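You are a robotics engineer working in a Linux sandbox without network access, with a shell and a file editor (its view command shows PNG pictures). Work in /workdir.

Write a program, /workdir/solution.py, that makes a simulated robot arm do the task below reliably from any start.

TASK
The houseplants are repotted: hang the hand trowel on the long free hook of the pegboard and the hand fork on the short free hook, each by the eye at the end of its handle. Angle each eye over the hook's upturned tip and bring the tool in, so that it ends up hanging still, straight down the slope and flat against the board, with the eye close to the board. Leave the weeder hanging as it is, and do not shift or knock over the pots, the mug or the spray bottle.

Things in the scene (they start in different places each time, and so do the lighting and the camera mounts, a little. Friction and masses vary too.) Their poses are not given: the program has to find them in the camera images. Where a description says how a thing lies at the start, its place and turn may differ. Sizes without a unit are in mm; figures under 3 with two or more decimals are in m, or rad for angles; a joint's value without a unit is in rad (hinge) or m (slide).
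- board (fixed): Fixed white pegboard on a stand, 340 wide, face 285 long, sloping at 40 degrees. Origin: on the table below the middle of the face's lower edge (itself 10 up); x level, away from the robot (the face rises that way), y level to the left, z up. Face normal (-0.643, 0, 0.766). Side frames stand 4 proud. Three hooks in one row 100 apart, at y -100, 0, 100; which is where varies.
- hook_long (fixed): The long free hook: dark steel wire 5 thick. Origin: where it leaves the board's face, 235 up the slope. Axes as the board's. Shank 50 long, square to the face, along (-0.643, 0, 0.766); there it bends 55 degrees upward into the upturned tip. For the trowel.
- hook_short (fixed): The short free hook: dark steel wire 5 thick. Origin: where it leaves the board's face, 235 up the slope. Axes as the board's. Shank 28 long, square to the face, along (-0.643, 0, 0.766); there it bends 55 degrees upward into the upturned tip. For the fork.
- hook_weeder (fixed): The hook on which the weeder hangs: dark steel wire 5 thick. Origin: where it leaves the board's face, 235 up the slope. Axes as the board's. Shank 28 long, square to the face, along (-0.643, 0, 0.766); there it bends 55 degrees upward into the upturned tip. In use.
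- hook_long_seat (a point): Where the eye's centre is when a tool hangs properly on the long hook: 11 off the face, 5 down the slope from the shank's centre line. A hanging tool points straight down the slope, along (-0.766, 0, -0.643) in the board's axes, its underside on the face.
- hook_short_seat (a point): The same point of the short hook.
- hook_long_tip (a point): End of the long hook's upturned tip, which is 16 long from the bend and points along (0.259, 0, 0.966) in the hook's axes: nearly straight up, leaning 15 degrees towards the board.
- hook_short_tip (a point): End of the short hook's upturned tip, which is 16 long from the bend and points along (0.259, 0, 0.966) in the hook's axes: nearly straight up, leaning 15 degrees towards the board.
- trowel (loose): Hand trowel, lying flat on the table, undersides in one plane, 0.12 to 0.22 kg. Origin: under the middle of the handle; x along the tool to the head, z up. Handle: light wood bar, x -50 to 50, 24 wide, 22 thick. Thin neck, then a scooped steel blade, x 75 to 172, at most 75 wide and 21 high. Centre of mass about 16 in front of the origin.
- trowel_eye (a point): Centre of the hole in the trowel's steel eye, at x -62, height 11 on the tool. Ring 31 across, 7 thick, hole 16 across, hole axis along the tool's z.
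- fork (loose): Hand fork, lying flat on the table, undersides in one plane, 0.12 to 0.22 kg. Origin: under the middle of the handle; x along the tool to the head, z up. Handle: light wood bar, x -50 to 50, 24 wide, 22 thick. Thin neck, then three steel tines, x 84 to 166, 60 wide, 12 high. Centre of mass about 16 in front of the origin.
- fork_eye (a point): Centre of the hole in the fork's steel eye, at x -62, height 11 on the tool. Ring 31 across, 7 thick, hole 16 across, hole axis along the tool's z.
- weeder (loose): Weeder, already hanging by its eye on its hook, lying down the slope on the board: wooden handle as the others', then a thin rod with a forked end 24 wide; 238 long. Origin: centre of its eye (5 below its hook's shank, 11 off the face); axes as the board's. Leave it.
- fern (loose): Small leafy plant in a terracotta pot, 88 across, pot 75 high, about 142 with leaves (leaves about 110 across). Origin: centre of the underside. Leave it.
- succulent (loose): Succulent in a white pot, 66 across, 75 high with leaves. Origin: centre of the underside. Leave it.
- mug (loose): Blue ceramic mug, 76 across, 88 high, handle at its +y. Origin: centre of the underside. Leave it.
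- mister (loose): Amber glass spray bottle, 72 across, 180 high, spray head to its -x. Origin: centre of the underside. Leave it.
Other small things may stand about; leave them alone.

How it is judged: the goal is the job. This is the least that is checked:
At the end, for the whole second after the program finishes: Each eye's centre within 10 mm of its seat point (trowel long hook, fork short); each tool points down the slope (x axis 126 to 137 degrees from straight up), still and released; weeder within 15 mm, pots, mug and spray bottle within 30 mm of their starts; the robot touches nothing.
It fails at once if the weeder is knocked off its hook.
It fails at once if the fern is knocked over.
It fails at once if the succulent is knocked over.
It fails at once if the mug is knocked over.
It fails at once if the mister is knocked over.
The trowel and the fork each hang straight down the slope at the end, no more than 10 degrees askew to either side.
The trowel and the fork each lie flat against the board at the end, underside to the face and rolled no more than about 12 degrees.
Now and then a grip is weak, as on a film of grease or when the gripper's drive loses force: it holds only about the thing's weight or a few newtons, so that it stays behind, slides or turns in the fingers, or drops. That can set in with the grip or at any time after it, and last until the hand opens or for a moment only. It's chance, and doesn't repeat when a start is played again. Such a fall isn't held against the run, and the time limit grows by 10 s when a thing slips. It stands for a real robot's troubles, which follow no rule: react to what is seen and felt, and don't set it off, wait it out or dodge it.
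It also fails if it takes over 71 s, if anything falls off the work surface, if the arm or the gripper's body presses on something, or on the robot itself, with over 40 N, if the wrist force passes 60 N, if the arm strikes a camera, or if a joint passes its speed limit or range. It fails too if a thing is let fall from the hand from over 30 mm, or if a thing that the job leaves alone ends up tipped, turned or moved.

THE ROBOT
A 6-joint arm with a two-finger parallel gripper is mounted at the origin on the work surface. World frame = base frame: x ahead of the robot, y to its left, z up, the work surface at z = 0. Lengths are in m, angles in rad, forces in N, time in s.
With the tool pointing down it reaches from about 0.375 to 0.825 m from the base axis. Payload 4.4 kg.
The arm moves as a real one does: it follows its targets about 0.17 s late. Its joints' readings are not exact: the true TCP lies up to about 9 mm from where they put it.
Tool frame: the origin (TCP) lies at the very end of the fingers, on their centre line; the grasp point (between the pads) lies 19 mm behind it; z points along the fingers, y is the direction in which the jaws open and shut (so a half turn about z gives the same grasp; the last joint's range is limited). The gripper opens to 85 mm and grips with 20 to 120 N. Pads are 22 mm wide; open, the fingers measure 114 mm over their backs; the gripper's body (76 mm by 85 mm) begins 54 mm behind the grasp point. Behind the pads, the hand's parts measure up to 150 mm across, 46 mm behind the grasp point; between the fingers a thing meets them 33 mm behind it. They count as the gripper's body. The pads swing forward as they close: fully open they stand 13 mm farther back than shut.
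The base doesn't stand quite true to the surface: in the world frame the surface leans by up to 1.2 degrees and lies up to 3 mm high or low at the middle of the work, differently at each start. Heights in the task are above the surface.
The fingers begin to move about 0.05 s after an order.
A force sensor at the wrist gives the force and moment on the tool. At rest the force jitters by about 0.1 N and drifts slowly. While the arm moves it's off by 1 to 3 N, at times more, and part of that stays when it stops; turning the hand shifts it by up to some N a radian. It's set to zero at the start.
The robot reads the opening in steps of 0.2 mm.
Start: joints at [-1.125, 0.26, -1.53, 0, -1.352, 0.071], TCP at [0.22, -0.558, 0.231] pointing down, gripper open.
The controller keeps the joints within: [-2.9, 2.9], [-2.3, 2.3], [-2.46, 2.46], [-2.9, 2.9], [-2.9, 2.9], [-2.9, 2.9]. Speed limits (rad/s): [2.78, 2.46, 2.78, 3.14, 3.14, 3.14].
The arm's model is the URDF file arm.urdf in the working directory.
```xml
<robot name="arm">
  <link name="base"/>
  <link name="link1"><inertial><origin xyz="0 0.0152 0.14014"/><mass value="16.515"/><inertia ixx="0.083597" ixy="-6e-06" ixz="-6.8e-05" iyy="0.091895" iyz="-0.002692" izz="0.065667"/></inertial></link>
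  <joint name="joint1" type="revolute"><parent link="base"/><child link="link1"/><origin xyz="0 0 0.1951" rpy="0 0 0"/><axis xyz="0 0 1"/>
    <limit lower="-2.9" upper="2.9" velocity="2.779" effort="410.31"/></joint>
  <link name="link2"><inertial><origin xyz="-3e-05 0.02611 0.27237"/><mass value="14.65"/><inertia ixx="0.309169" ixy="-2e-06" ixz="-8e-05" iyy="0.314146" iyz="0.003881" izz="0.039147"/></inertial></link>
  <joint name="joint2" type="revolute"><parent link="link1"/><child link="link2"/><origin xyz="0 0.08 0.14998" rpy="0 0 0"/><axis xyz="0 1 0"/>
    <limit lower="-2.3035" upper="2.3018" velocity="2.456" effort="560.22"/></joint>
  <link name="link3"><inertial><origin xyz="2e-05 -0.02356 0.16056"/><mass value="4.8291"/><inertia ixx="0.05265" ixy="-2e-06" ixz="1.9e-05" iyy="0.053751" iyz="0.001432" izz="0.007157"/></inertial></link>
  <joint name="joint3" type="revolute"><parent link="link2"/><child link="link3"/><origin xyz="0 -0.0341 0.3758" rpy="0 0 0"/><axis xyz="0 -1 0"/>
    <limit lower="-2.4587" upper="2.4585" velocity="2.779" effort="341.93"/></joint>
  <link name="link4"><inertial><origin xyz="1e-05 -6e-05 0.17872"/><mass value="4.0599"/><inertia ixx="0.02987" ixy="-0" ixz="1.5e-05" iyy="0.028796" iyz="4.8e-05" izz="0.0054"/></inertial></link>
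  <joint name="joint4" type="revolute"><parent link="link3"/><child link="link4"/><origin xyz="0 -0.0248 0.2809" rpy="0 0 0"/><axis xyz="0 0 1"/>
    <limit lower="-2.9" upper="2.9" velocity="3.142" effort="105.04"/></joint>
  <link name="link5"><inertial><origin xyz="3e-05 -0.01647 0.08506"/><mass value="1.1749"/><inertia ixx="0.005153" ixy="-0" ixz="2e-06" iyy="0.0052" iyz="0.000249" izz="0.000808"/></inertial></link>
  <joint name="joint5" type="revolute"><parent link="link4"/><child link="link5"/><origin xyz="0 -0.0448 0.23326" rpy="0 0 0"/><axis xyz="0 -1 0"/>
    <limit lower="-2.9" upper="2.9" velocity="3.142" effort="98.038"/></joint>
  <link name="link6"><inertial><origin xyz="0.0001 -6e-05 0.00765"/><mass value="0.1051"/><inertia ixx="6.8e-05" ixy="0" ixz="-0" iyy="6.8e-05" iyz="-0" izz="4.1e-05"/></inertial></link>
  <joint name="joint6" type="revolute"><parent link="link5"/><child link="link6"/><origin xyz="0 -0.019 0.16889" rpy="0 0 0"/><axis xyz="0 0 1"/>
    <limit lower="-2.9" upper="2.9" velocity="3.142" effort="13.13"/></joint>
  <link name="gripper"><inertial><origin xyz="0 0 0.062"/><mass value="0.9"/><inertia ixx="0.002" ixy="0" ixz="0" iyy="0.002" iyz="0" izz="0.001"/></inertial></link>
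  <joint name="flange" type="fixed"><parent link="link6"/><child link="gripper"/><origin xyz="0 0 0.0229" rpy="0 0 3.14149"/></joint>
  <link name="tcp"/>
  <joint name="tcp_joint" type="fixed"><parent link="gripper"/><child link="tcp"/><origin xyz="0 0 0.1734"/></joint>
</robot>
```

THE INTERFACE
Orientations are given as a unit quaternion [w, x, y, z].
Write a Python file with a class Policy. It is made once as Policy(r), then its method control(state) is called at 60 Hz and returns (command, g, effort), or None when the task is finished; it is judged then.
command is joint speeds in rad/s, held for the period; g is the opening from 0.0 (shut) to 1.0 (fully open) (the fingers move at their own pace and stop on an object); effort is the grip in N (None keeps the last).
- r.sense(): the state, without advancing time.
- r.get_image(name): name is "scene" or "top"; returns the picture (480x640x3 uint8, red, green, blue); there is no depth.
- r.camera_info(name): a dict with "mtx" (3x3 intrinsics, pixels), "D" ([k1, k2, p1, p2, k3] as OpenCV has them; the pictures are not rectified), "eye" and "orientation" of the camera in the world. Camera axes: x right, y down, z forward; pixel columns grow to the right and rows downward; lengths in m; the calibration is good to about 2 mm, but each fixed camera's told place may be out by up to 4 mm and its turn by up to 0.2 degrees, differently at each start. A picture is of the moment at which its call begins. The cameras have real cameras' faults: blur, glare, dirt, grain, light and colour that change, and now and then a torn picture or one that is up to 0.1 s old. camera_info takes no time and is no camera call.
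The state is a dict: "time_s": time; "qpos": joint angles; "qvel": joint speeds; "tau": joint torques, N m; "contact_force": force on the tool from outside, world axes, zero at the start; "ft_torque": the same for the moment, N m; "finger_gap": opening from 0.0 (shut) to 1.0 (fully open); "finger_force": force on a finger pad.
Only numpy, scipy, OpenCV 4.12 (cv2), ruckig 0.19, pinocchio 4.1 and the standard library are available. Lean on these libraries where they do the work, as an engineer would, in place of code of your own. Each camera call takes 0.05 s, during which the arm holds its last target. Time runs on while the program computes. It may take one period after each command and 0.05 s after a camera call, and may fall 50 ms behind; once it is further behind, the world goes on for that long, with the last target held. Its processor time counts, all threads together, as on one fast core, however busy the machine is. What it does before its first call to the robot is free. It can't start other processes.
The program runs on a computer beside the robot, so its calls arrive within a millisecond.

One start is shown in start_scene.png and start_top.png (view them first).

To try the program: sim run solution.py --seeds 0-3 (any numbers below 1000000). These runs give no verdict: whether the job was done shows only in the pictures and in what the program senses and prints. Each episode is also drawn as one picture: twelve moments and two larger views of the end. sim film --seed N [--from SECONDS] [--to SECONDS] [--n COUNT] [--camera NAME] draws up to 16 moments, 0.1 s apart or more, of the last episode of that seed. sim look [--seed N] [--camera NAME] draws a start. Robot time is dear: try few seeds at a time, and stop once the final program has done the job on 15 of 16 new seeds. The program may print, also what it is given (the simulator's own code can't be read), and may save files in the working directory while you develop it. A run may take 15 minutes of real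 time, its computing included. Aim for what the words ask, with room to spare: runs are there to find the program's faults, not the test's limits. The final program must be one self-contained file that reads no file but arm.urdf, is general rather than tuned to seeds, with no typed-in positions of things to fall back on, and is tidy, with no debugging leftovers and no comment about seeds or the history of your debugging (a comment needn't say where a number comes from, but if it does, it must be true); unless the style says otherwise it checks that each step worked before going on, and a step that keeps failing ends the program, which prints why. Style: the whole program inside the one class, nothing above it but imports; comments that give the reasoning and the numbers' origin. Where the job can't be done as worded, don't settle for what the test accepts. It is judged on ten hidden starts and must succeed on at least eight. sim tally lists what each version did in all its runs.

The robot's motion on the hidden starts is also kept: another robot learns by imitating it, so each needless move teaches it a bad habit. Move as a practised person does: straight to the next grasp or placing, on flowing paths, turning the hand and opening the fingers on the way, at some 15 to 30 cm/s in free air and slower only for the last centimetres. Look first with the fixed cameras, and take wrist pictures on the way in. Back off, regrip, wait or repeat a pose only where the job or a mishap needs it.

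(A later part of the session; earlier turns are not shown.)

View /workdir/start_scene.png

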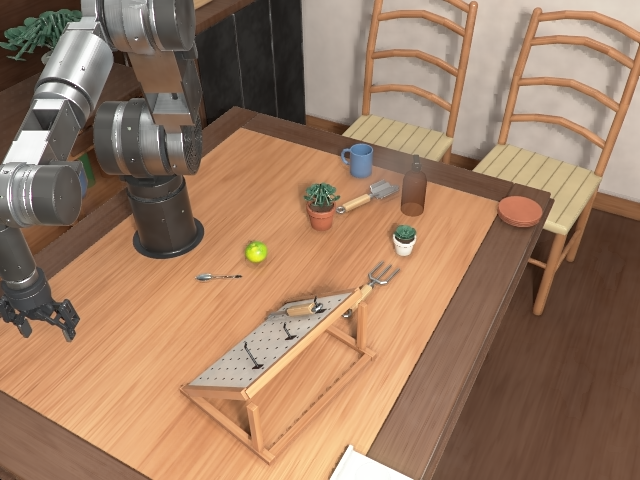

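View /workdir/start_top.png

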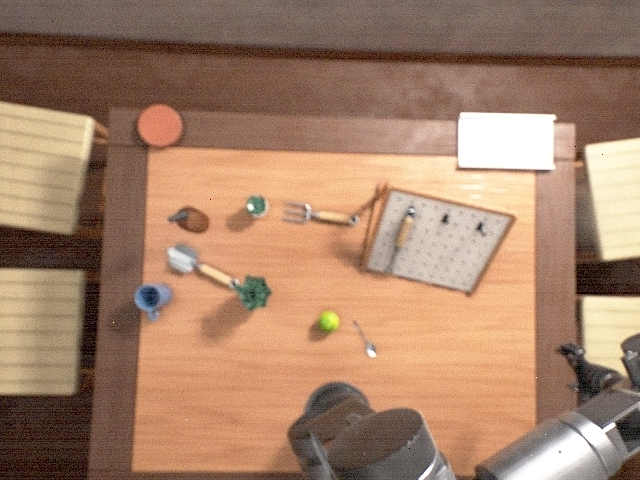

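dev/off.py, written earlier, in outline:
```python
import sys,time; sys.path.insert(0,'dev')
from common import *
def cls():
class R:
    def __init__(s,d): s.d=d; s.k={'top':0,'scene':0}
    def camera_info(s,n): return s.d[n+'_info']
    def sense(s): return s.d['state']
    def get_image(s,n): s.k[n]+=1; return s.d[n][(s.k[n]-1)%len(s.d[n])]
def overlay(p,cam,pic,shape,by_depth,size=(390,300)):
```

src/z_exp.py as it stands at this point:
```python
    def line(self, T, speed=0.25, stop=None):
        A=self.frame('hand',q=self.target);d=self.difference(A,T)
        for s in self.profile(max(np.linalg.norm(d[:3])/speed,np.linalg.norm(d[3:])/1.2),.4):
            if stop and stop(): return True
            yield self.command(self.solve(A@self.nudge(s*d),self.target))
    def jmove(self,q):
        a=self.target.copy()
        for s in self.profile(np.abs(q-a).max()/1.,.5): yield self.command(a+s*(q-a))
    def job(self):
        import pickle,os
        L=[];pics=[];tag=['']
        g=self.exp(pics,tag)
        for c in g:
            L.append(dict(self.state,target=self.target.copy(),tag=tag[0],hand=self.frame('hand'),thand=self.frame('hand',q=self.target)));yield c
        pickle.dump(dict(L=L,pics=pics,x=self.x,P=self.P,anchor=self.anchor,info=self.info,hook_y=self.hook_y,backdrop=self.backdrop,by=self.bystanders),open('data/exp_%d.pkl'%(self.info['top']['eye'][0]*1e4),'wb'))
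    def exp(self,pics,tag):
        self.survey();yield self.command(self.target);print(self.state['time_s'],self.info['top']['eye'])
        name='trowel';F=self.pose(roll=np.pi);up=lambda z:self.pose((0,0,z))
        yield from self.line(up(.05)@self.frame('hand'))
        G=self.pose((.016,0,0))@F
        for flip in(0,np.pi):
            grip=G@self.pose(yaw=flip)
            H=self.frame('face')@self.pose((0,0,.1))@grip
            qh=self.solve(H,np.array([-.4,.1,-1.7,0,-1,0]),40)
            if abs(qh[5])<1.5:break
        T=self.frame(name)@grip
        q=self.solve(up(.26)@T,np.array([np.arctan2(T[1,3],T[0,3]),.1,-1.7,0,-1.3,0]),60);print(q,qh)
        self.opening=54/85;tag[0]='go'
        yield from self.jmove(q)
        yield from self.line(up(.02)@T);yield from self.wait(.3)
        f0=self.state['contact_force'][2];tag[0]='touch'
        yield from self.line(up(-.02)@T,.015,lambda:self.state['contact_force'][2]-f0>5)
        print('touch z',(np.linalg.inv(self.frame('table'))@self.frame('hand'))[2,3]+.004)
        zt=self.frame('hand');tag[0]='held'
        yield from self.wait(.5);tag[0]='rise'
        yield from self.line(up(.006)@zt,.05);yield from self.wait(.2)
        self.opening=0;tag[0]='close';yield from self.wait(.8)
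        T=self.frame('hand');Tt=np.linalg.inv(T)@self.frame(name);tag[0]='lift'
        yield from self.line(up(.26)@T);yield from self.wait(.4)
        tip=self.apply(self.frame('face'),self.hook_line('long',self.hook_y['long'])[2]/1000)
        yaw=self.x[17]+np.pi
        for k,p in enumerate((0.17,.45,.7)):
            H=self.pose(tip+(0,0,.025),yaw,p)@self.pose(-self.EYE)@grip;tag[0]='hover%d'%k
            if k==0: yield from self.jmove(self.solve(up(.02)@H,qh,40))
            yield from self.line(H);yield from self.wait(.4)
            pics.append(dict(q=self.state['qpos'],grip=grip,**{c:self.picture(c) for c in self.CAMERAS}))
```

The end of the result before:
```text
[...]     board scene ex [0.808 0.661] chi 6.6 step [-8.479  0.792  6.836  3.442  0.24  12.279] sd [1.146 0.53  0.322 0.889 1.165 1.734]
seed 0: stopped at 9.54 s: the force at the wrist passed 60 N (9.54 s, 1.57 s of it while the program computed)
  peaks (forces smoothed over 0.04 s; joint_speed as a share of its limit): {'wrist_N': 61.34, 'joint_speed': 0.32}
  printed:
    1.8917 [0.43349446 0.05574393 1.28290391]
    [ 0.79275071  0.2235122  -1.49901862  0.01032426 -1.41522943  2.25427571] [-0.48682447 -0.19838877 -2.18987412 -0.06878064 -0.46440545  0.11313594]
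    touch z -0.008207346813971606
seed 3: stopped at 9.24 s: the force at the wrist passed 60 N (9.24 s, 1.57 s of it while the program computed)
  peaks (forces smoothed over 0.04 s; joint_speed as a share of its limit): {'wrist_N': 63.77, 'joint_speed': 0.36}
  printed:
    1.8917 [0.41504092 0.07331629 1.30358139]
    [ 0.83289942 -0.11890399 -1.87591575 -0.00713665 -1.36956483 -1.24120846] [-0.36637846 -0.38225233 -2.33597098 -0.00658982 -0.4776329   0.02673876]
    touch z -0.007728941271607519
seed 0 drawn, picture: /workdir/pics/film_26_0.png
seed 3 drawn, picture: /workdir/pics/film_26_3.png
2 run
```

```bash
cd /workdir; python3 - <<'E'
s=open('src/z_exp.py').read()
s=s.replace("""        yield from self.line(up(-.02)@T,.015,lambda:self.state['contact_force'][2]-f0>5)
""","""        yield from self.line(up(-.02)@T,.015,lambda:self.state['contact_force'][2]-f0>3)
        qs=self.state['qpos'].copy();tag[0]='back'
        for _ in range(3): yield self.command(qs)
""").replace("yield c\n","yield c\n            if tag[0] in('back','held'):self.dump(L,pics)\n        self.dump(L,pics)\n    def dump(self,L,pics):\n        import pickle\n").replace("backdrop=self.backdrop,","backdrop=self.backdrop if pics else None,").replace("pickle.dump(dict(L=L,","pickle.dump(dict(L=L if pics else L[-90:],")
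open('src/z_exp.py','w').write(s)
E
cat src/[a-z]_*.py > dev/exp.py; sim run dev/exp.py --seeds 0,3; ls data | grep exp
cat > dev/lg.py <<'E'
from off import *
d=pickle.load(open(sys.argv[1],'rb'));L=d['L'];tags=sys.argv[2].split(',');n=int(sys.argv[3])
for k,s in enumerate(L):
    if (s['tag'] in tags or tags==['all']) and k%n==0: print('%.3f'%s['time_s'],s['tag'],s['hand'][:3,3]*1000,(s['thand'][:3,3]-s['hand'][:3,3])*1000,s['contact_force'],s['ft_torque'],'%.1f %.1f'%(s['finger_gap']*85,s['finger_force']))
E
python3 dev/lg.py data/exp_4334.pkl touch,back,held,rise,close 2 | tail -110
```

```text
seed 0: stopped at 9.40 s: the force at the wrist passed 60 N (9.4 s, 1.42 s of it while the program computed)
  peaks (forces smoothed over 0.04 s; joint_speed as a share of its limit): {'wrist_N': 60.42, 'joint_speed': 0.32}
  printed:
    1.7333 [0.43349446 0.05574393 1.28290391]
    [ 0.79275071  0.2235122  -1.49901862  0.01032426 -1.41522943  2.25427571] [-0.48682447 -0.19838877 -2.18987412 -0.06878064 -0.46440545  0.11313594]
    touch z -0.00846930980127948
seed 3: stopped at 9.07 s: the force at the wrist passed 60 N (9.07 s, 1.41 s of it while the program computed)
  peaks (forces smoothed over 0.04 s; joint_speed as a share of its limit): {'wrist_N': 62.0, 'joint_speed': 0.36}
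  printed:
    1.725 [0.41504092 0.07331629 1.30358139]
    [ 0.83289942 -0.11890399 -1.87591575 -0.00713665 -1.36956483 -1.24120846] [-0.36637846 -0.38225233 -2.33597098 -0.00658982 -0.4776329   0.02673876]
    touch z -0.008072386386696122
seed 0 drawn, picture: /workdir/pics/film_28_0.png
seed 3 drawn, picture: /workdir/pics/film_28_3.png
2 run
exp_4150.pkl
exp_4334.pkl
7.883 touch [444.773 396.183  17.229] [-0.896 -1.255 -3.638] [0.315 0.073 0.598] [-0.002 -0.014  0.009] 54.0 0.0
7.917 touch [444.662 396.07   16.725] [-0.786 -1.142 -3.632] [0.068 1.029 0.573] [-0.014 -0.002  0.006] 54.0 0.0
7.950 touch [444.49  395.894  16.156] [-0.614 -0.966 -3.561] [0.147 0.209 0.255] [-0.019 -0.018 -0.006] 54.0 0.0
7.983 touch [444.318 395.722  15.571] [-0.442 -0.794 -3.472] [-0.255 -0.268 -0.089] [-0.002  0.008  0.017] 54.0 0.0
8.017 touch [444.183 395.573  14.981] [-0.307 -0.645 -3.38 ] [-0.042 -0.456  0.085] [-0.019 -0.004  0.007] 54.0 0.0
8.050 touch [444.078 395.46   14.402] [-0.202 -0.532 -3.298] [ 0.111  0.392 -0.344] [-0.009 -0.004  0.01 ] 54.0 0.0
8.083 touch [444.028 395.404  13.852] [-0.151 -0.477 -3.245] [0.372 0.218 0.144] [-0.021 -0.008  0.009] 54.0 0.0
8.117 touch [444.006 395.382  13.31 ] [-0.13  -0.454 -3.201] [-0.111  0.245  0.327] [-0.02  -0.001 -0.004] 54.0 0.0
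8.150 touch [444.025 395.396  12.792] [-0.149 -0.468 -3.18 ] [-0.215 -0.076  0.114] [-0.024 -0.008 -0.005] 54.0 0.0
8.183 touch [444.034 395.402  12.259] [-0.158 -0.475 -3.144] [0.135 0.188 0.13 ] [-0.014 -0.015  0.004] 54.0 0.0
8.217 touch [444.052 395.418  11.735] [-0.175 -0.49  -3.117] [-0.171  0.123  0.343] [-0.011  0.005  0.008] 54.0 0.0
8.250 touch [444.072 395.433  11.21 ] [-0.196 -0.505 -3.09 ] [ 0.276 -0.376  0.331] [ 0.002 -0.007  0.01 ] 54.0 0.0
8.283 touch [444.086 395.442  10.689] [-0.21  -0.514 -3.066] [ 0.288 -0.025 -0.133] [-0.009 -0.005 -0.005] 54.0 0.0
8.317 touch [444.107 395.467  10.183] [-0.23  -0.539 -3.058] [ 0.077 -0.053  0.239] [-0.017  0.005  0.   ] 54.0 0.0
8.350 touch [444.144 395.491   9.701] [-0.268 -0.563 -3.072] [-0.308 -0.554  0.697] [-0.015 -0.009 -0.01 ] 54.0 0.0
8.383 touch [444.165 395.519   9.216] [-0.289 -0.591 -3.086] [-0.128 -0.102  0.423] [-0.022  0.001  0.01 ] 54.0 0.0
8.417 touch [444.219 395.559   8.763] [-0.343 -0.631 -3.129] [ 0.045 -0.027  0.32 ] [-0.026 -0.006  0.005] 54.0 0.0
8.450 touch [444.249 395.59    8.3  ] [-0.372 -0.662 -3.164] [-0.211  0.002  0.419] [-0.024 -0.007 -0.003] 54.0 0.0
8.483 touch [444.293 395.631   7.846] [-0.417 -0.703 -3.207] [ 0.041 -0.145  0.48 ] [-0.007 -0.008  0.006] 54.0 0.0
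8.517 touch [444.336 395.669   7.407] [-0.46  -0.741 -3.265] [-0.137  0.312 -0.057] [-0.003  0.003 -0.003] 54.0 0.0
8.550 touch [444.378 395.72    6.962] [-0.502 -0.792 -3.317] [ 0.146 -0.174 -0.106] [-0.014 -0.003 -0.01 ] 54.0 0.0
8.583 touch [444.426 395.754   6.516] [-0.55  -0.826 -3.369] [ 0.202  0.268 -0.199] [-0.008  0.001 -0.003] 54.0 0.0
8.617 touch [444.46  395.793   6.062] [-0.583 -0.865 -3.412] [ 0.089 -0.706 -0.083] [-0.021  0.014 -0.004] 54.0 0.0
8.650 touch [444.464 395.785   5.568] [-0.588 -0.857 -3.415] [ 0.281 -0.853 -0.3  ] [-0.001 -0.023  0.   ] 54.0 0.0
8.683 touch [444.337 395.653   4.967] [-0.461 -0.725 -3.311] [ 0.191 -0.274 -0.184] [-0.013 -0.007 -0.012] 54.0 0.0
8.717 touch [444.149 395.468   4.306] [-0.272 -0.54  -3.148] [ 0.268 -0.208  0.696] [-0.012 -0.003 -0.003] 54.0 0.0
8.750 touch [443.961 395.273   3.649] [-0.085 -0.345 -2.988] [0.564 0.074 0.142] [-0.021 -0.002  0.016] 54.0 0.0
8.783 touch [443.837 395.135   3.036] [ 0.039 -0.207 -2.873] [ 0.945  0.139 -0.118] [-0.026  0.006  0.011] 54.0 0.0
8.817 touch [443.76  395.052   2.46 ] [ 0.116 -0.124 -2.794] [-0.009  0.153 -0.601] [-0.012  0.007 -0.003] 54.0 0.0
8.850 touch [443.742 395.034   1.938] [ 0.134 -0.107 -2.769] [-0.137  0.163 -0.426] [-0.011 -0.009  0.006] 54.0 0.0
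8.883 touch [443.77  395.062   1.453] [ 0.106 -0.134 -2.782] [ 0.028 -0.012 -0.135] [-0.014  0.006  0.002] 54.0 0.0
8.917 touch [443.789 395.08    0.964] [ 0.087 -0.152 -2.789] [-0.107 -0.026  0.344] [-0.017  0.001  0.004] 54.0 0.0
8.950 touch [443.822 395.102   0.484] [ 0.054 -0.174 -2.807] [-0.629 -0.232 -0.02 ] [-0.023 -0.003  0.   ] 54.0 0.0
8.983 touch [443.838 395.125   0.001] [ 0.038 -0.197 -2.821] [-0.096 -0.326  0.533] [-0.019 -0.001  0.006] 54.0 0.0
9.017 touch [443.864 395.145  -0.481] [ 0.012 -0.217 -2.837] [ 0.118 -0.072  0.446] [-0.02   0.019 -0.005] 54.0 0.0
9.050 touch [443.898 395.17   -0.948] [-0.021 -0.242 -2.867] [-0.223 -0.517  0.165] [-0.021 -0.004 -0.004] 54.0 0.0
9.083 touch [443.915 395.188  -1.431] [-0.039 -0.26  -2.881] [-0.44  -0.356  0.348] [-0.026  0.002  0.001] 54.0 0.0
9.117 touch [443.95  395.209  -1.903] [-0.073 -0.281 -2.906] [-0.122 -0.418  0.17 ] [-0.02  -0.001 -0.021] 54.0 0.0
9.150 touch [443.968 395.231  -2.379] [-0.092 -0.304 -2.928] [ 0.352 -0.164  0.172] [-0.03  -0.005 -0.004] 54.0 0.0
9.183 touch [444.001 395.252  -2.847] [-0.125 -0.324 -2.957] [ 0.065 -0.195  0.165] [-0.014 -0.009  0.001] 54.0 0.0
9.217 touch [444.021 395.275  -3.327] [-0.145 -0.347 -2.975] [-0.049 -0.602 -0.06 ] [-0.016  0.011 -0.001] 54.0 0.0
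9.250 touch [444.043 395.295  -3.797] [-0.167 -0.367 -3.001] [ 0.107 -0.036  0.295] [-0.016  0.005  0.003] 54.0 0.0
9.283 back [444.065 395.314  -4.179] [0. 0. 0.] [-2.898 -1.46  21.44 ] [-0.322  1.271  0.043] 54.0 10.6
9.317 back [444.028 395.275  -4.395] [0.037 0.038 0.217] [-4.488  0.189 50.415] [0.038 2.076 0.007] 54.1 25.3
9.350 held [444.038 395.278  -4.454] [0.027 0.036 0.275] [-5.146  0.394 65.297] [0.129 2.209 0.024] 54.1 32.7
```

```bash
cd /workdir; python3 - <<'E'
s=open('src/z_exp.py').read()
s=s.replace("up(-.02)@T,.015,","up(-.025)@T,.009,").replace("f0>3)","f0>2.5)")
s=s.replace("""        qs=self.state['qpos'].copy();tag[0]='back'
        for _ in range(3): yield self.command(qs)
""","""        zt=self.frame('hand');qs=self.solve(up(.006)@zt,self.target);tag[0]='back'
""").replace("""        zt=self.frame('hand');tag[0]='held'
        yield from self.wait(.5);tag[0]='rise'
        yield from self.line(up(.006)@zt,.05);yield from self.wait(.2)
""","""        for _ in range(20): yield self.command(qs)
""").replace("line(up(.02)@T)","line(up(.01)@T)").replace("[2,3]+.004)","[2,3]+.004,zt[:3,3],self.x[12:15])")
open('src/z_exp.py','w').write(s)
E
rm data/exp*; cat src/[a-z]_*.py > dev/exp.py; sim run dev/exp.py --seeds 0,2,3,4; ls data | grep exp
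python3 dev/lg.py data/exp_4334.pkl back,close 1 | head -50;  python3 dev/lg.py data/exp_4334.pkl lift,hover0,hover1,hover2 8
```

```text
seed 0: ran (20.67 s, 1.52 s of it while the program computed)
  peaks (forces smoothed over 0.04 s; joint_speed as a share of its limit): {'wrist_N': 30.38, 'joint_speed': 0.33}
  printed:
    1.8333 [0.43349446 0.05574393 1.28290391]
    [ 0.79275071  0.2235122  -1.49901862  0.01032426 -1.41522943  2.25427571] [-0.48682447 -0.19838877 -2.18987412 -0.06878064 -0.46440545  0.11313594]
    touch z -0.00811743464599964 [ 0.44418224  0.39549647 -0.00408751] [0.00228002 0.00475198 0.01326917]
seed 2: stopped at 5.87 s: the force at the wrist passed 60 N (5.87 s, 1.65 s of it while the program computed)
  peaks (forces smoothed over 0.04 s; joint_speed as a share of its limit): {'wrist_N': 62.4, 'joint_speed': 0.36}
  printed:
    1.9667 [0.42204178 0.07880661 1.30758227]
    [ 0.33903767  0.40346814 -1.28506331  0.01286663 -1.44171279  1.17772349] [-0.67642534 -0.20751841 -2.15638187  0.35934995 -0.54422874 -0.50738166]
seed 3: ran (19.6 s, 1.48 s of it while the program computed)
  peaks (forces smoothed over 0.04 s; joint_speed as a share of its limit): {'wrist_N': 36.78, 'joint_speed': 0.36}
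  printed:
    1.8 [0.41504092 0.07331629 1.30358139]
    [ 0.83289942 -0.11890399 -1.87591575 -0.00713665 -1.36956483 -1.24120846] [-0.36637846 -0.38225233 -2.33597098 -0.00658982 -0.4776329   0.02673876]
    touch z -0.007638303903109904 [ 0.3473502   0.31476074 -0.01324156] [-0.00034641 -0.01538959  0.00591805]
seed 4: ran (18.18 s, 1.42 s of it while the program computed)
  peaks (forces smoothed over 0.04 s; joint_speed as a share of its limit): {'wrist_N': 30.09, 'joint_speed': 0.4}
  printed:
    1.7333 [0.43463922 0.07210294 1.30952382]
    [ 3.32773072e-01  2.56291552e-01 -1.47578931e+00 -1.19301708e-04
     -1.41434396e+00  1.61983723e+00] [-0.02565096 -0.29515506 -2.34116146 -0.77644592 -0.74848664  1.32321055]
    touch z -0.005184174796443069 [ 0.58244624  0.15619057 -0.008315  ] [ 0.00123924  0.00394225 -0.00154977]
seed 0 drawn, picture: /workdir/pics/film_32_0.png
seed 2 drawn, picture: /workdir/pics/film_32_2.png
seed 3 drawn, picture: /workdir/pics/film_32_3.png
seed 4 drawn, picture: /workdir/pics/film_32_4.png
4 run
exp_4150.pkl
exp_4334.pkl
exp_4346.pkl
9.750 back [444.182 395.496  -4.088] [-0. -0.  6.] [-1.655 -1.054 11.134] [-0.164  0.655  0.017] 54.0 5.6
9.767 back [444.166 395.484  -4.162] [0.016 0.012 6.074] [-2.393 -0.427 19.428] [-0.125  1.007  0.016] 54.0 9.6
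9.783 back [444.147 395.468  -4.234] [0.036 0.029 6.147] [-2.48   0.145 27.317] [ 0.034  1.302 -0.017] 54.0 13.7
9.800 back [444.143 395.466  -4.269] [0.039 0.031 6.181] [-2.613  0.711 31.979] [ 0.072  1.481 -0.029] 54.0 16.0
9.817 back [444.139 395.454  -4.281] [0.043 0.042 6.194] [-2.524  0.639 32.172] [ 0.104  1.468 -0.023] 54.1 16.1
9.833 back [444.143 395.466  -4.273] [0.039 0.03  6.186] [-2.629  0.277 32.077] [ 0.074  1.464 -0.014] 54.1 15.9
9.850 back [444.144 395.463  -4.277] [0.038 0.034 6.19 ] [-2.394  0.602 32.491] [ 0.091  1.475 -0.024] 54.1 16.1
9.867 back [444.148 395.463  -4.269] [0.035 0.033 6.182] [-2.634  0.418 31.56 ] [ 0.085  1.462 -0.014] 54.1 15.9
9.883 back [444.159 395.467  -4.247] [0.023 0.03  6.16 ] [-2.401  0.162 29.35 ] [ 0.048  1.348 -0.026] 54.0 14.8
9.900 back [444.155 395.47   -4.218] [0.027 0.027 6.131] [-2.397  0.197 24.743] [-0.015  1.179 -0.006] 54.0 12.4
9.917 back [444.173 395.481  -4.157] [0.01  0.016 6.07 ] [-1.96  -0.383 18.529] [-0.112  0.936  0.022] 54.0 9.3
9.933 back [444.192 395.499  -4.081] [-0.01  -0.003  5.993] [-1.877 -0.962 11.116] [-0.239  0.652  0.034] 54.0 5.6
9.950 back [444.2   395.51   -4.015] [-0.018 -0.014  5.927] [-1.281 -1.642  3.923] [-0.354  0.373  0.047] 54.0 1.9
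9.967 back [444.249 395.568  -3.928] [-0.066 -0.071  5.84 ] [-0.459 -0.04  -0.617] [-0.014  0.005 -0.011] 54.0 0.0
9.983 back [444.309 395.619  -3.808] [-0.127 -0.122  5.72 ] [-0.157  0.232  0.046] [-0.022 -0.012 -0.019] 54.0 0.0
10.000 back [444.333 395.653  -3.725] [-0.15  -0.157  5.637] [0.276 0.046 0.007] [-0.005 -0.012  0.006] 54.0 0.0
10.017 back [444.369 395.69   -3.642] [-0.187 -0.194  5.555] [-0.224 -0.009 -0.148] [-0.008  0.005 -0.001] 54.0 0.0
10.033 back [444.399 395.719  -3.566] [-0.217 -0.223  5.478] [ 0.339  0.316 -0.279] [-0.014  0.004 -0.01 ] 54.0 0.0
10.050 back [444.358 395.676  -3.473] [-0.175 -0.179  5.385] [ 0.381  0.5   -0.225] [-0.    -0.03  -0.001] 54.0 0.0
10.067 back [444.193 395.503  -3.37 ] [-0.011 -0.006  5.283] [ 0.278  0.241 -0.192] [-0.01  -0.009 -0.004] 54.0 0.0
10.083 close [443.981 395.305  -3.245] [0.202 0.191 5.158] [ 0.331  0.294 -0.097] [-0.016  0.     0.007] 54.0 0.0
10.100 close [443.805 395.12   -3.097] [0.377 0.377 5.01 ] [ 0.316 -0.25  -0.081] [-0.027 -0.02  -0.014] 54.0 0.0
10.117 close [443.683 395.     -2.921] [0.499 0.497 4.833] [ 0.618 -0.279 -0.299] [-0.031 -0.01   0.002] 54.0 0.0
10.133 close [443.604 394.927  -2.721] [0.578 0.569 4.633] [ 0.415 -0.036 -0.601] [-0.021 -0.02  -0.006] 54.0 0.0
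10.150 close [443.574 394.9    -2.496] [0.608 0.596 4.408] [ 0.214  0.43  -0.562] [-0.017 -0.002  0.01 ] 52.6 0.0
10.167 close [443.582 394.898  -2.247] [0.6   0.599 4.16 ] [-0.258  0.495 -0.215] [-0.03  -0.001 -0.003] 50.4 0.0
10.183 close [443.592 394.923  -1.981] [0.59  0.573 3.893] [ 0.188  0.354 -0.409] [-0.026 -0.008 -0.008] 48.1 0.0
10.200 close [443.624 394.961  -1.693] [0.558 0.536 3.606] [ 0.043  0.238 -0.329] [-0.015  0.     0.003] 45.7 0.0
10.217 close [443.66  394.999  -1.405] [0.523 0.498 3.318] [-0.343  0.166 -0.145] [-0.019 -0.001  0.004] 43.4 0.0
10.233 close [443.714 395.043  -1.099] [0.468 0.453 3.012] [-0.453  0.384 -0.057] [-0.005  0.005  0.002] 40.8 0.0
10.250 close [443.767 395.107  -0.788] [0.415 0.39  2.701] [-0.603  0.142  0.103] [-0.016  0.009 -0.004] 38.3 0.0
10.267 close [443.818 395.164  -0.487] [0.364 0.332 2.399] [-0.278  0.052 -0.424] [-0.016 -0.008  0.001] 35.9 0.0
10.283 close [443.859 395.215  -0.188] [0.324 0.282 2.101] [-0.896  0.023 -0.578] [-0.028  0.088 -0.005] 33.4 0.0
10.300 close [443.925 395.265   0.106] [0.257 0.232 1.806] [ 0.592 -0.479  0.314] [-0.036 -0.037  0.006] 30.8 0.0
10.317 close [443.997 395.344   0.4  ] [0.185 0.152 1.512] [ 0.064 -0.45  -0.03 ] [-0.024 -0.02  -0.009] 28.4 0.0
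10.333 close [444.045 395.396   0.649] [0.138 0.101 1.263] [ 0.983 -0.223 -0.587] [-0.027 -0.04   0.006] 25.9 0.0
10.350 close [444.144 395.467   0.909] [0.038 0.03  1.003] [ 3.047 -0.491  1.229] [-0.002 -0.111 -0.201] 23.5 17.1
10.367 close [444.187 395.553   1.151] [-0.004 -0.056  0.762] [ 0.373  0.836 -1.119] [ 0.128 -0.032  0.006] 22.7 60.2
10.383 close [444.201 395.556   1.298] [-0.019 -0.06   0.614] [-0.446 -0.368 -2.04 ] [-0.04   0.048 -0.013] 22.7 60.0
10.400 close [444.256 395.605   1.502] [-0.073 -0.109  0.411] [ 0.01   0.22  -1.252] [-0.011 -0.015 -0.005] 22.7 60.0
10.417 close [444.288 395.655   1.662] [-0.106 -0.158  0.251] [ 0.048  0.33  -0.827] [ 0.03  -0.008 -0.004] 22.7 60.0
10.433 close [444.305 395.652   1.767] [-0.123 -0.156  0.146] [ 0.328 -0.216 -1.638] [-0.033  0.01   0.009] 22.7 60.0
10.450 close [444.316 395.674   1.875] [-0.133 -0.178  0.038] [ 0.096  0.329 -1.613] [-0.006 -0.007 -0.   ] 22.7 60.0
10.467 close [444.318 395.681   1.946] [-0.136 -0.185 -0.034] [ 0.519  0.361 -1.187] [-0.002 -0.021  0.011] 22.7 60.0
10.483 close [444.319 395.66    1.991] [-0.136 -0.164 -0.079] [ 0.427 -0.03  -1.478] [-0.022  0.011 -0.008] 22.7 60.0
10.500 close [444.305 395.666   2.03 ] [-0.123 -0.17  -0.117] [ 0.294  0.158 -1.236] [-0.002 -0.005  0.   ] 22.7 60.0
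10.517 close [444.294 395.648   2.046] [-0.112 -0.151 -0.134] [ 0.213  0.106 -1.443] [-0.007  0.006  0.001] 22.7 60.0
10.533 close [444.269 395.624   2.038] [-0.087 -0.128 -0.126] [ 0.355  0.066 -1.612] [-0.002  0.017 -0.005] 22.7 60.0
10.550 close [444.245 395.599   2.036] [-0.063 -0.103 -0.123] [ 0.357  0.116 -1.542] [-0.011  0.008  0.016] 22.7 60.0
10.567 close [444.234 395.593   2.045] [-0.052 -0.096 -0.133] [ 0.03  -0.16  -1.537] [-0.001 -0.005  0.003] 22.7 60.0
10.883 lift [444.06  395.417   2.03 ] [ 0.122  0.079 -0.113] [ 0.124  0.085 -1.225] [-0.004 -0.004  0.011] 22.7 60.0
11.017 lift [444.003 395.364   2.028] [0.177 0.13  3.331] [ 0.319 -0.017 -1.518] [-0.006 -0.009 -0.007] 22.7 60.0
11.150 lift [443.047 394.404   3.086] [ 1.125  1.086 20.929] [-0.212  0.215 -2.558] [ 0.009 -0.007  0.007] 22.7 60.0
11.283 lift [440.457 391.9    13.366] [ 3.7    3.58  42.028] [-0.917 -0.358 -2.71 ] [-0.024  0.009 -0.002] 22.7 60.0
11.417 lift [440.528 392.15   41.13 ] [ 3.613  3.32  47.379] [-0.118 -2.248 -4.41 ] [-0.006  0.007  0.003] 22.7 60.1
11.550 lift [442.575 394.423  77.676] [ 1.551  1.037 43.947] [-0.201 -0.248 -1.728] [-0.007  0.001  0.014] 22.7 60.1
11.683 lift [443.152 395.21  112.635] [ 0.959  0.24  42.102] [ 0.077 -1.863  0.463] [-0.007 -0.021  0.008] 22.7 60.0
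11.817 lift [442.79  395.019 145.292] [ 1.305  0.42  42.56 ] [-1.168 -1.34  -0.945] [-0.001  0.006 -0.02 ] 22.7 60.0
11.950 lift [442.469 394.843 177.813] [ 1.611  0.586 43.105] [ 2.473 -1.163 -2.387] [-0.01  -0.016 -0.004] 22.7 60.0
12.083 lift [442.36  394.851 210.774] [ 1.706  0.57  38.35 ] [ 1.105  0.182 -2.292] [-0.014  0.011  0.   ] 22.7 60.0
12.217 lift [442.968 395.571 241.549] [ 1.092 -0.154 19.46 ] [ 0.3   -0.97   0.145] [-0.025  0.01  -0.017] 22.7 60.1
12.350 lift [444.5   396.474 260.745] [-0.439 -1.057  1.285] [ 1.02   0.594 -0.754] [-0.006 -0.016  0.016] 22.7 60.1
12.483 lift [444.28  395.976 264.33 ] [-0.219 -0.559 -2.3  ] [ 0.036  0.436 -1.077] [-0.007 -0.001 -0.016] 22.7 60.1
12.617 lift [443.726 395.417 264.269] [ 0.335  0.    -2.239] [ 0.278  0.127 -1.136] [-0.021 -0.014  0.003] 22.7 60.1
12.750 hover0 [443.512 395.203 263.146] [ 0.572  0.188 -1.117] [-0.324 -0.21  -1.123] [-0.019  0.006 -0.011] 22.7 60.1
12.883 hover0 [443.988 395.127 262.252] [ 2.95  -2.866 -0.398] [ 0.143  0.098 -1.335] [-0.029 -0.015 -0.001] 22.7 60.1
13.017 hover0 [444.698 394.887 262.296] [ 15.687 -18.002  -1.279] [ 0.037  0.047 -1.687] [ 0.074  0.055 -0.006] 22.7 60.1
13.150 hover0 [453.62  384.616 262.304] [ 31.095 -38.559  -2.887] [ 0.314  0.255 -1.658] [ 0.081  0.087 -0.007] 22.7 60.1
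13.283 hover0 [476.008 360.701 261.73 ] [ 34.738 -53.033  -4.18 ] [-0.478  1.342 -2.938] [0.083 0.008 0.013] 22.7 60.2
13.417 hover0 [502.222 324.271 258.876] [ 31.643 -57.225  -3.183] [ 1.538  1.533 -1.027] [0.002 0.001 0.003] 22.7 60.2
13.550 hover0 [526.332 283.858 256.865] [ 27.405 -59.172  -3.01 ] [-0.502  1.691 -1.273] [-0.015  0.019 -0.011] 22.7 60.2
13.683 hover0 [547.71  242.039 255.576] [ 22.524 -61.189  -3.536] [ 1.683  0.505 -1.353] [-0.009  0.026 -0.001] 22.7 60.2
13.817 hover0 [565.641 198.679 253.861] [ 17.604 -62.874  -3.615] [-1.362 -1.526 -1.939] [-0.012  0.039 -0.004] 22.7 60.2
13.950 hover0 [580.029 153.954 251.938] [ 12.652 -64.12   -3.464] [-2.229 -0.523 -0.466] [-0.006  0.049 -0.01 ] 22.7 60.2
14.083 hover0 [590.903 108.194 250.123] [  7.574 -64.974  -3.401] [-0.363  1.213  1.447] [-0.005  0.058 -0.011] 22.7 60.2
14.217 hover0 [598.17   61.683 248.398] [  2.421 -65.43   -3.405] [ 1.318 -0.251 -1.927] [0.008 0.067 0.004] 22.7 60.2
14.350 hover0 [601.745  14.699 246.674] [ -2.742 -65.473  -3.389] [ 0.299  0.258 -1.536] [0.002 0.082 0.004] 22.7 60.2
14.483 hover0 [601.612 -32.454 244.965] [ -7.894 -65.116  -3.367] [-0.59   1.052 -0.575] [ 0.019  0.096 -0.006] 22.7 60.2
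14.617 hover0 [597.774 -79.499 243.272] [-13.013 -64.342  -3.34 ] [-0.466 -0.827 -1.594] [0.007 0.116 0.012] 22.7 60.2
14.750 hover0 [ 590.23  -126.129  241.599] [-18.046 -63.169  -3.31 ] [-0.358 -0.575 -0.909] [0.023 0.107 0.011] 22.7 60.2
14.883 hover0 [ 579.046 -172.065  239.954] [-22.986 -61.591  -3.289] [-1.533 -2.048 -3.391] [0.059 0.129 0.004] 22.7 60.2
15.017 hover0 [ 564.279 -216.998  238.332] [-27.527 -59.108  -3.248] [-1.713 -2.087 -3.798] [0.039 0.124 0.007] 22.7 60.2
15.150 hover0 [ 546.142 -260.264  236.742] [-27.517 -49.23   -2.929] [-2.025  1.525 -1.774] [0.018 0.163 0.02 ] 22.7 60.2
15.283 hover0 [ 527.234 -297.053  235.372] [-17.96  -27.9    -2.159] [-0.803 -0.089 -1.89 ] [-0.008  0.215 -0.019] 22.7 60.2
15.417 hover0 [ 514.235 -318.992  234.607] [-6.642 -8.631 -1.499] [-1.38  -1.757 -0.347] [ 0.011  0.218 -0.013] 22.7 60.2
15.550 hover0 [ 510.417 -326.101  234.107] [-2.826 -1.525 -2.499] [-0.67  -1.126 -1.964] [0.056 0.167 0.007] 22.7 60.2
15.683 hover0 [ 509.677 -326.405  232.723] [ -2.086  -1.221 -10.304] [ 0.224 -0.    -1.626] [0.103 0.172 0.   ] 22.7 60.2
15.817 hover0 [ 509.789 -326.915  228.036] [ -2.198  -0.711 -13.983] [-0.199 -0.034 -1.219] [0.083 0.17  0.001] 22.7 60.1
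15.950 hover0 [ 508.591 -327.186  221.112] [-1.    -0.441 -8.004] [-0.313  0.522 -1.854] [0.09  0.184 0.013] 22.7 60.1
16.083 hover0 [ 507.639 -327.29   215.961] [-0.048 -0.336 -2.853] [-0.039 -0.39  -1.946] [ 0.113  0.169 -0.007] 22.7 60.1
16.217 hover0 [ 507.554 -327.516  213.627] [ 0.037 -0.111 -0.518] [-0.429 -0.236 -1.746] [0.089 0.169 0.002] 22.7 60.1
16.650 hover1 [ 507.586 -327.621  213.169] [ 0.01  -0.008 -0.073] [-0.567  0.012 -1.426] [0.11  0.182 0.001] 22.7 60.1
16.783 hover1 [ 507.868 -327.781  213.231] [ 0.356 -0.23  -1.654] [-0.97   0.191 -1.423] [0.112 0.195 0.004] 22.7 60.1
16.917 hover1 [ 511.281 -330.006  210.966] [-0.591  0.496 -5.365] [-0.157 -0.227 -1.625] [0.093 0.154 0.008] 22.7 60.1
17.050 hover1 [ 513.789 -333.06   202.643] [-0.024  1.682 -4.488] [ 0.674 -1.22  -1.023] [0.115 0.191 0.023] 22.7 60.1
17.183 hover1 [ 512.584 -334.823  195.786] [ 2.963  2.361 -1.947] [-1.2    0.463 -1.873] [ 0.183  0.315 -0.004] 22.7 60.1
17.317 hover1 [ 510.353 -334.509  193.959] [ 5.411  1.915 -0.645] [-1.127  0.245 -2.111] [ 0.232  0.414 -0.006] 22.7 60.1
17.450 hover1 [ 511.787 -334.827  195.182] [ 3.977  2.233 -1.868] [-1.092  0.016 -2.183] [ 0.233  0.417 -0.018] 22.7 60.1
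17.583 hover1 [ 514.623 -334.663  194.543] [ 1.142  2.07  -1.23 ] [-0.316  0.144 -1.991] [0.226 0.371 0.004] 22.7 60.1
17.717 hover2 [ 515.37  -333.503  192.527] [0.396 0.909 0.785] [-1.224  0.584 -2.074] [0.234 0.413 0.016] 22.7 60.1
18.150 hover2 [ 516.134 -332.831  192.51 ] [ 0.352 -0.201 -0.168] [-0.807 -0.001 -1.962] [ 0.24   0.418 -0.004] 22.7 60.1
18.283 hover2 [ 519.778 -334.961  193.974] [ 0.093 -0.129 -6.195] [ 0.305 -0.332 -1.353] [ 0.208  0.385 -0.004] 22.7 60.1
18.417 hover2 [ 524.652 -338.077  191.565] [-0.446  0.353 -9.628] [-0.93   0.202 -0.676] [ 0.231  0.409 -0.006] 22.7 60.1
18.550 hover2 [ 525.987 -339.345  185.539] [ 0.569  0.193 -6.767] [-1.186  0.065 -1.007] [0.292 0.506 0.004] 22.7 60.1
18.683 hover2 [ 524.448 -338.372  179.955] [ 2.322 -0.91  -1.471] [-1.101  0.424 -2.584] [0.368 0.603 0.006] 22.7 60.1
18.817 hover2 [ 525.554 -338.64   179.196] [ 1.216 -0.642 -0.713] [-0.844  1.636 -2.324] [0.352 0.604 0.012] 22.7 60.1
18.950 hover2 [ 527.689 -339.722  181.297] [-0.919  0.439 -2.814] [-0.142  0.156 -2.157] [0.328 0.562 0.008] 22.7 60.1
```

View /workdir/pics/film_32_0.png

View /workdir/pics/film_32_2.png

```bash
cd /workdir; cat > dev/hv.py <<'E'
from off import *
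import glob
P=cls();rows=[]
for f in sorted(glob.glob('data/exp*')):
    d=pickle.load(open(f,'rb'));p=P(R({'top_info':d['info']['top'],'scene_info':d['info']['scene'],'state':d['L'][0]}));p.x=d['x'];p.hook_y=d['hook_y']
    tip=p.apply(p.frame('face'),p.hook_line('long',p.hook_y['long'])[2]/1000);row=[]
    for c in p.CAMERAS:
        u,v=p.pixels(c,p.apply(np.linalg.inv(p.frame(c)),tip)).astype(int)
        for pic in d['pics']:
            im=np.clip(np.exp(pic[c])-8,0,255).astype(np.uint8)[...,::-1]
            s=(6,50,60) if c=='scene' else (2,50,60)
            row.append(cv2.resize(im[v-60:v+30,u-55:u+25] if c=='scene' else im[v-40:v+50,u-40:u+40],None,fx=5 if c=='scene' else 2.5,fy=5,interpolation=cv2.INTER_CUBIC))
    rows.append(np.hstack(row))
cv2.imwrite('pics/z.png',np.vstack(rows))
E
python3 dev/hv.py
```

View /workdir/pics/z.png

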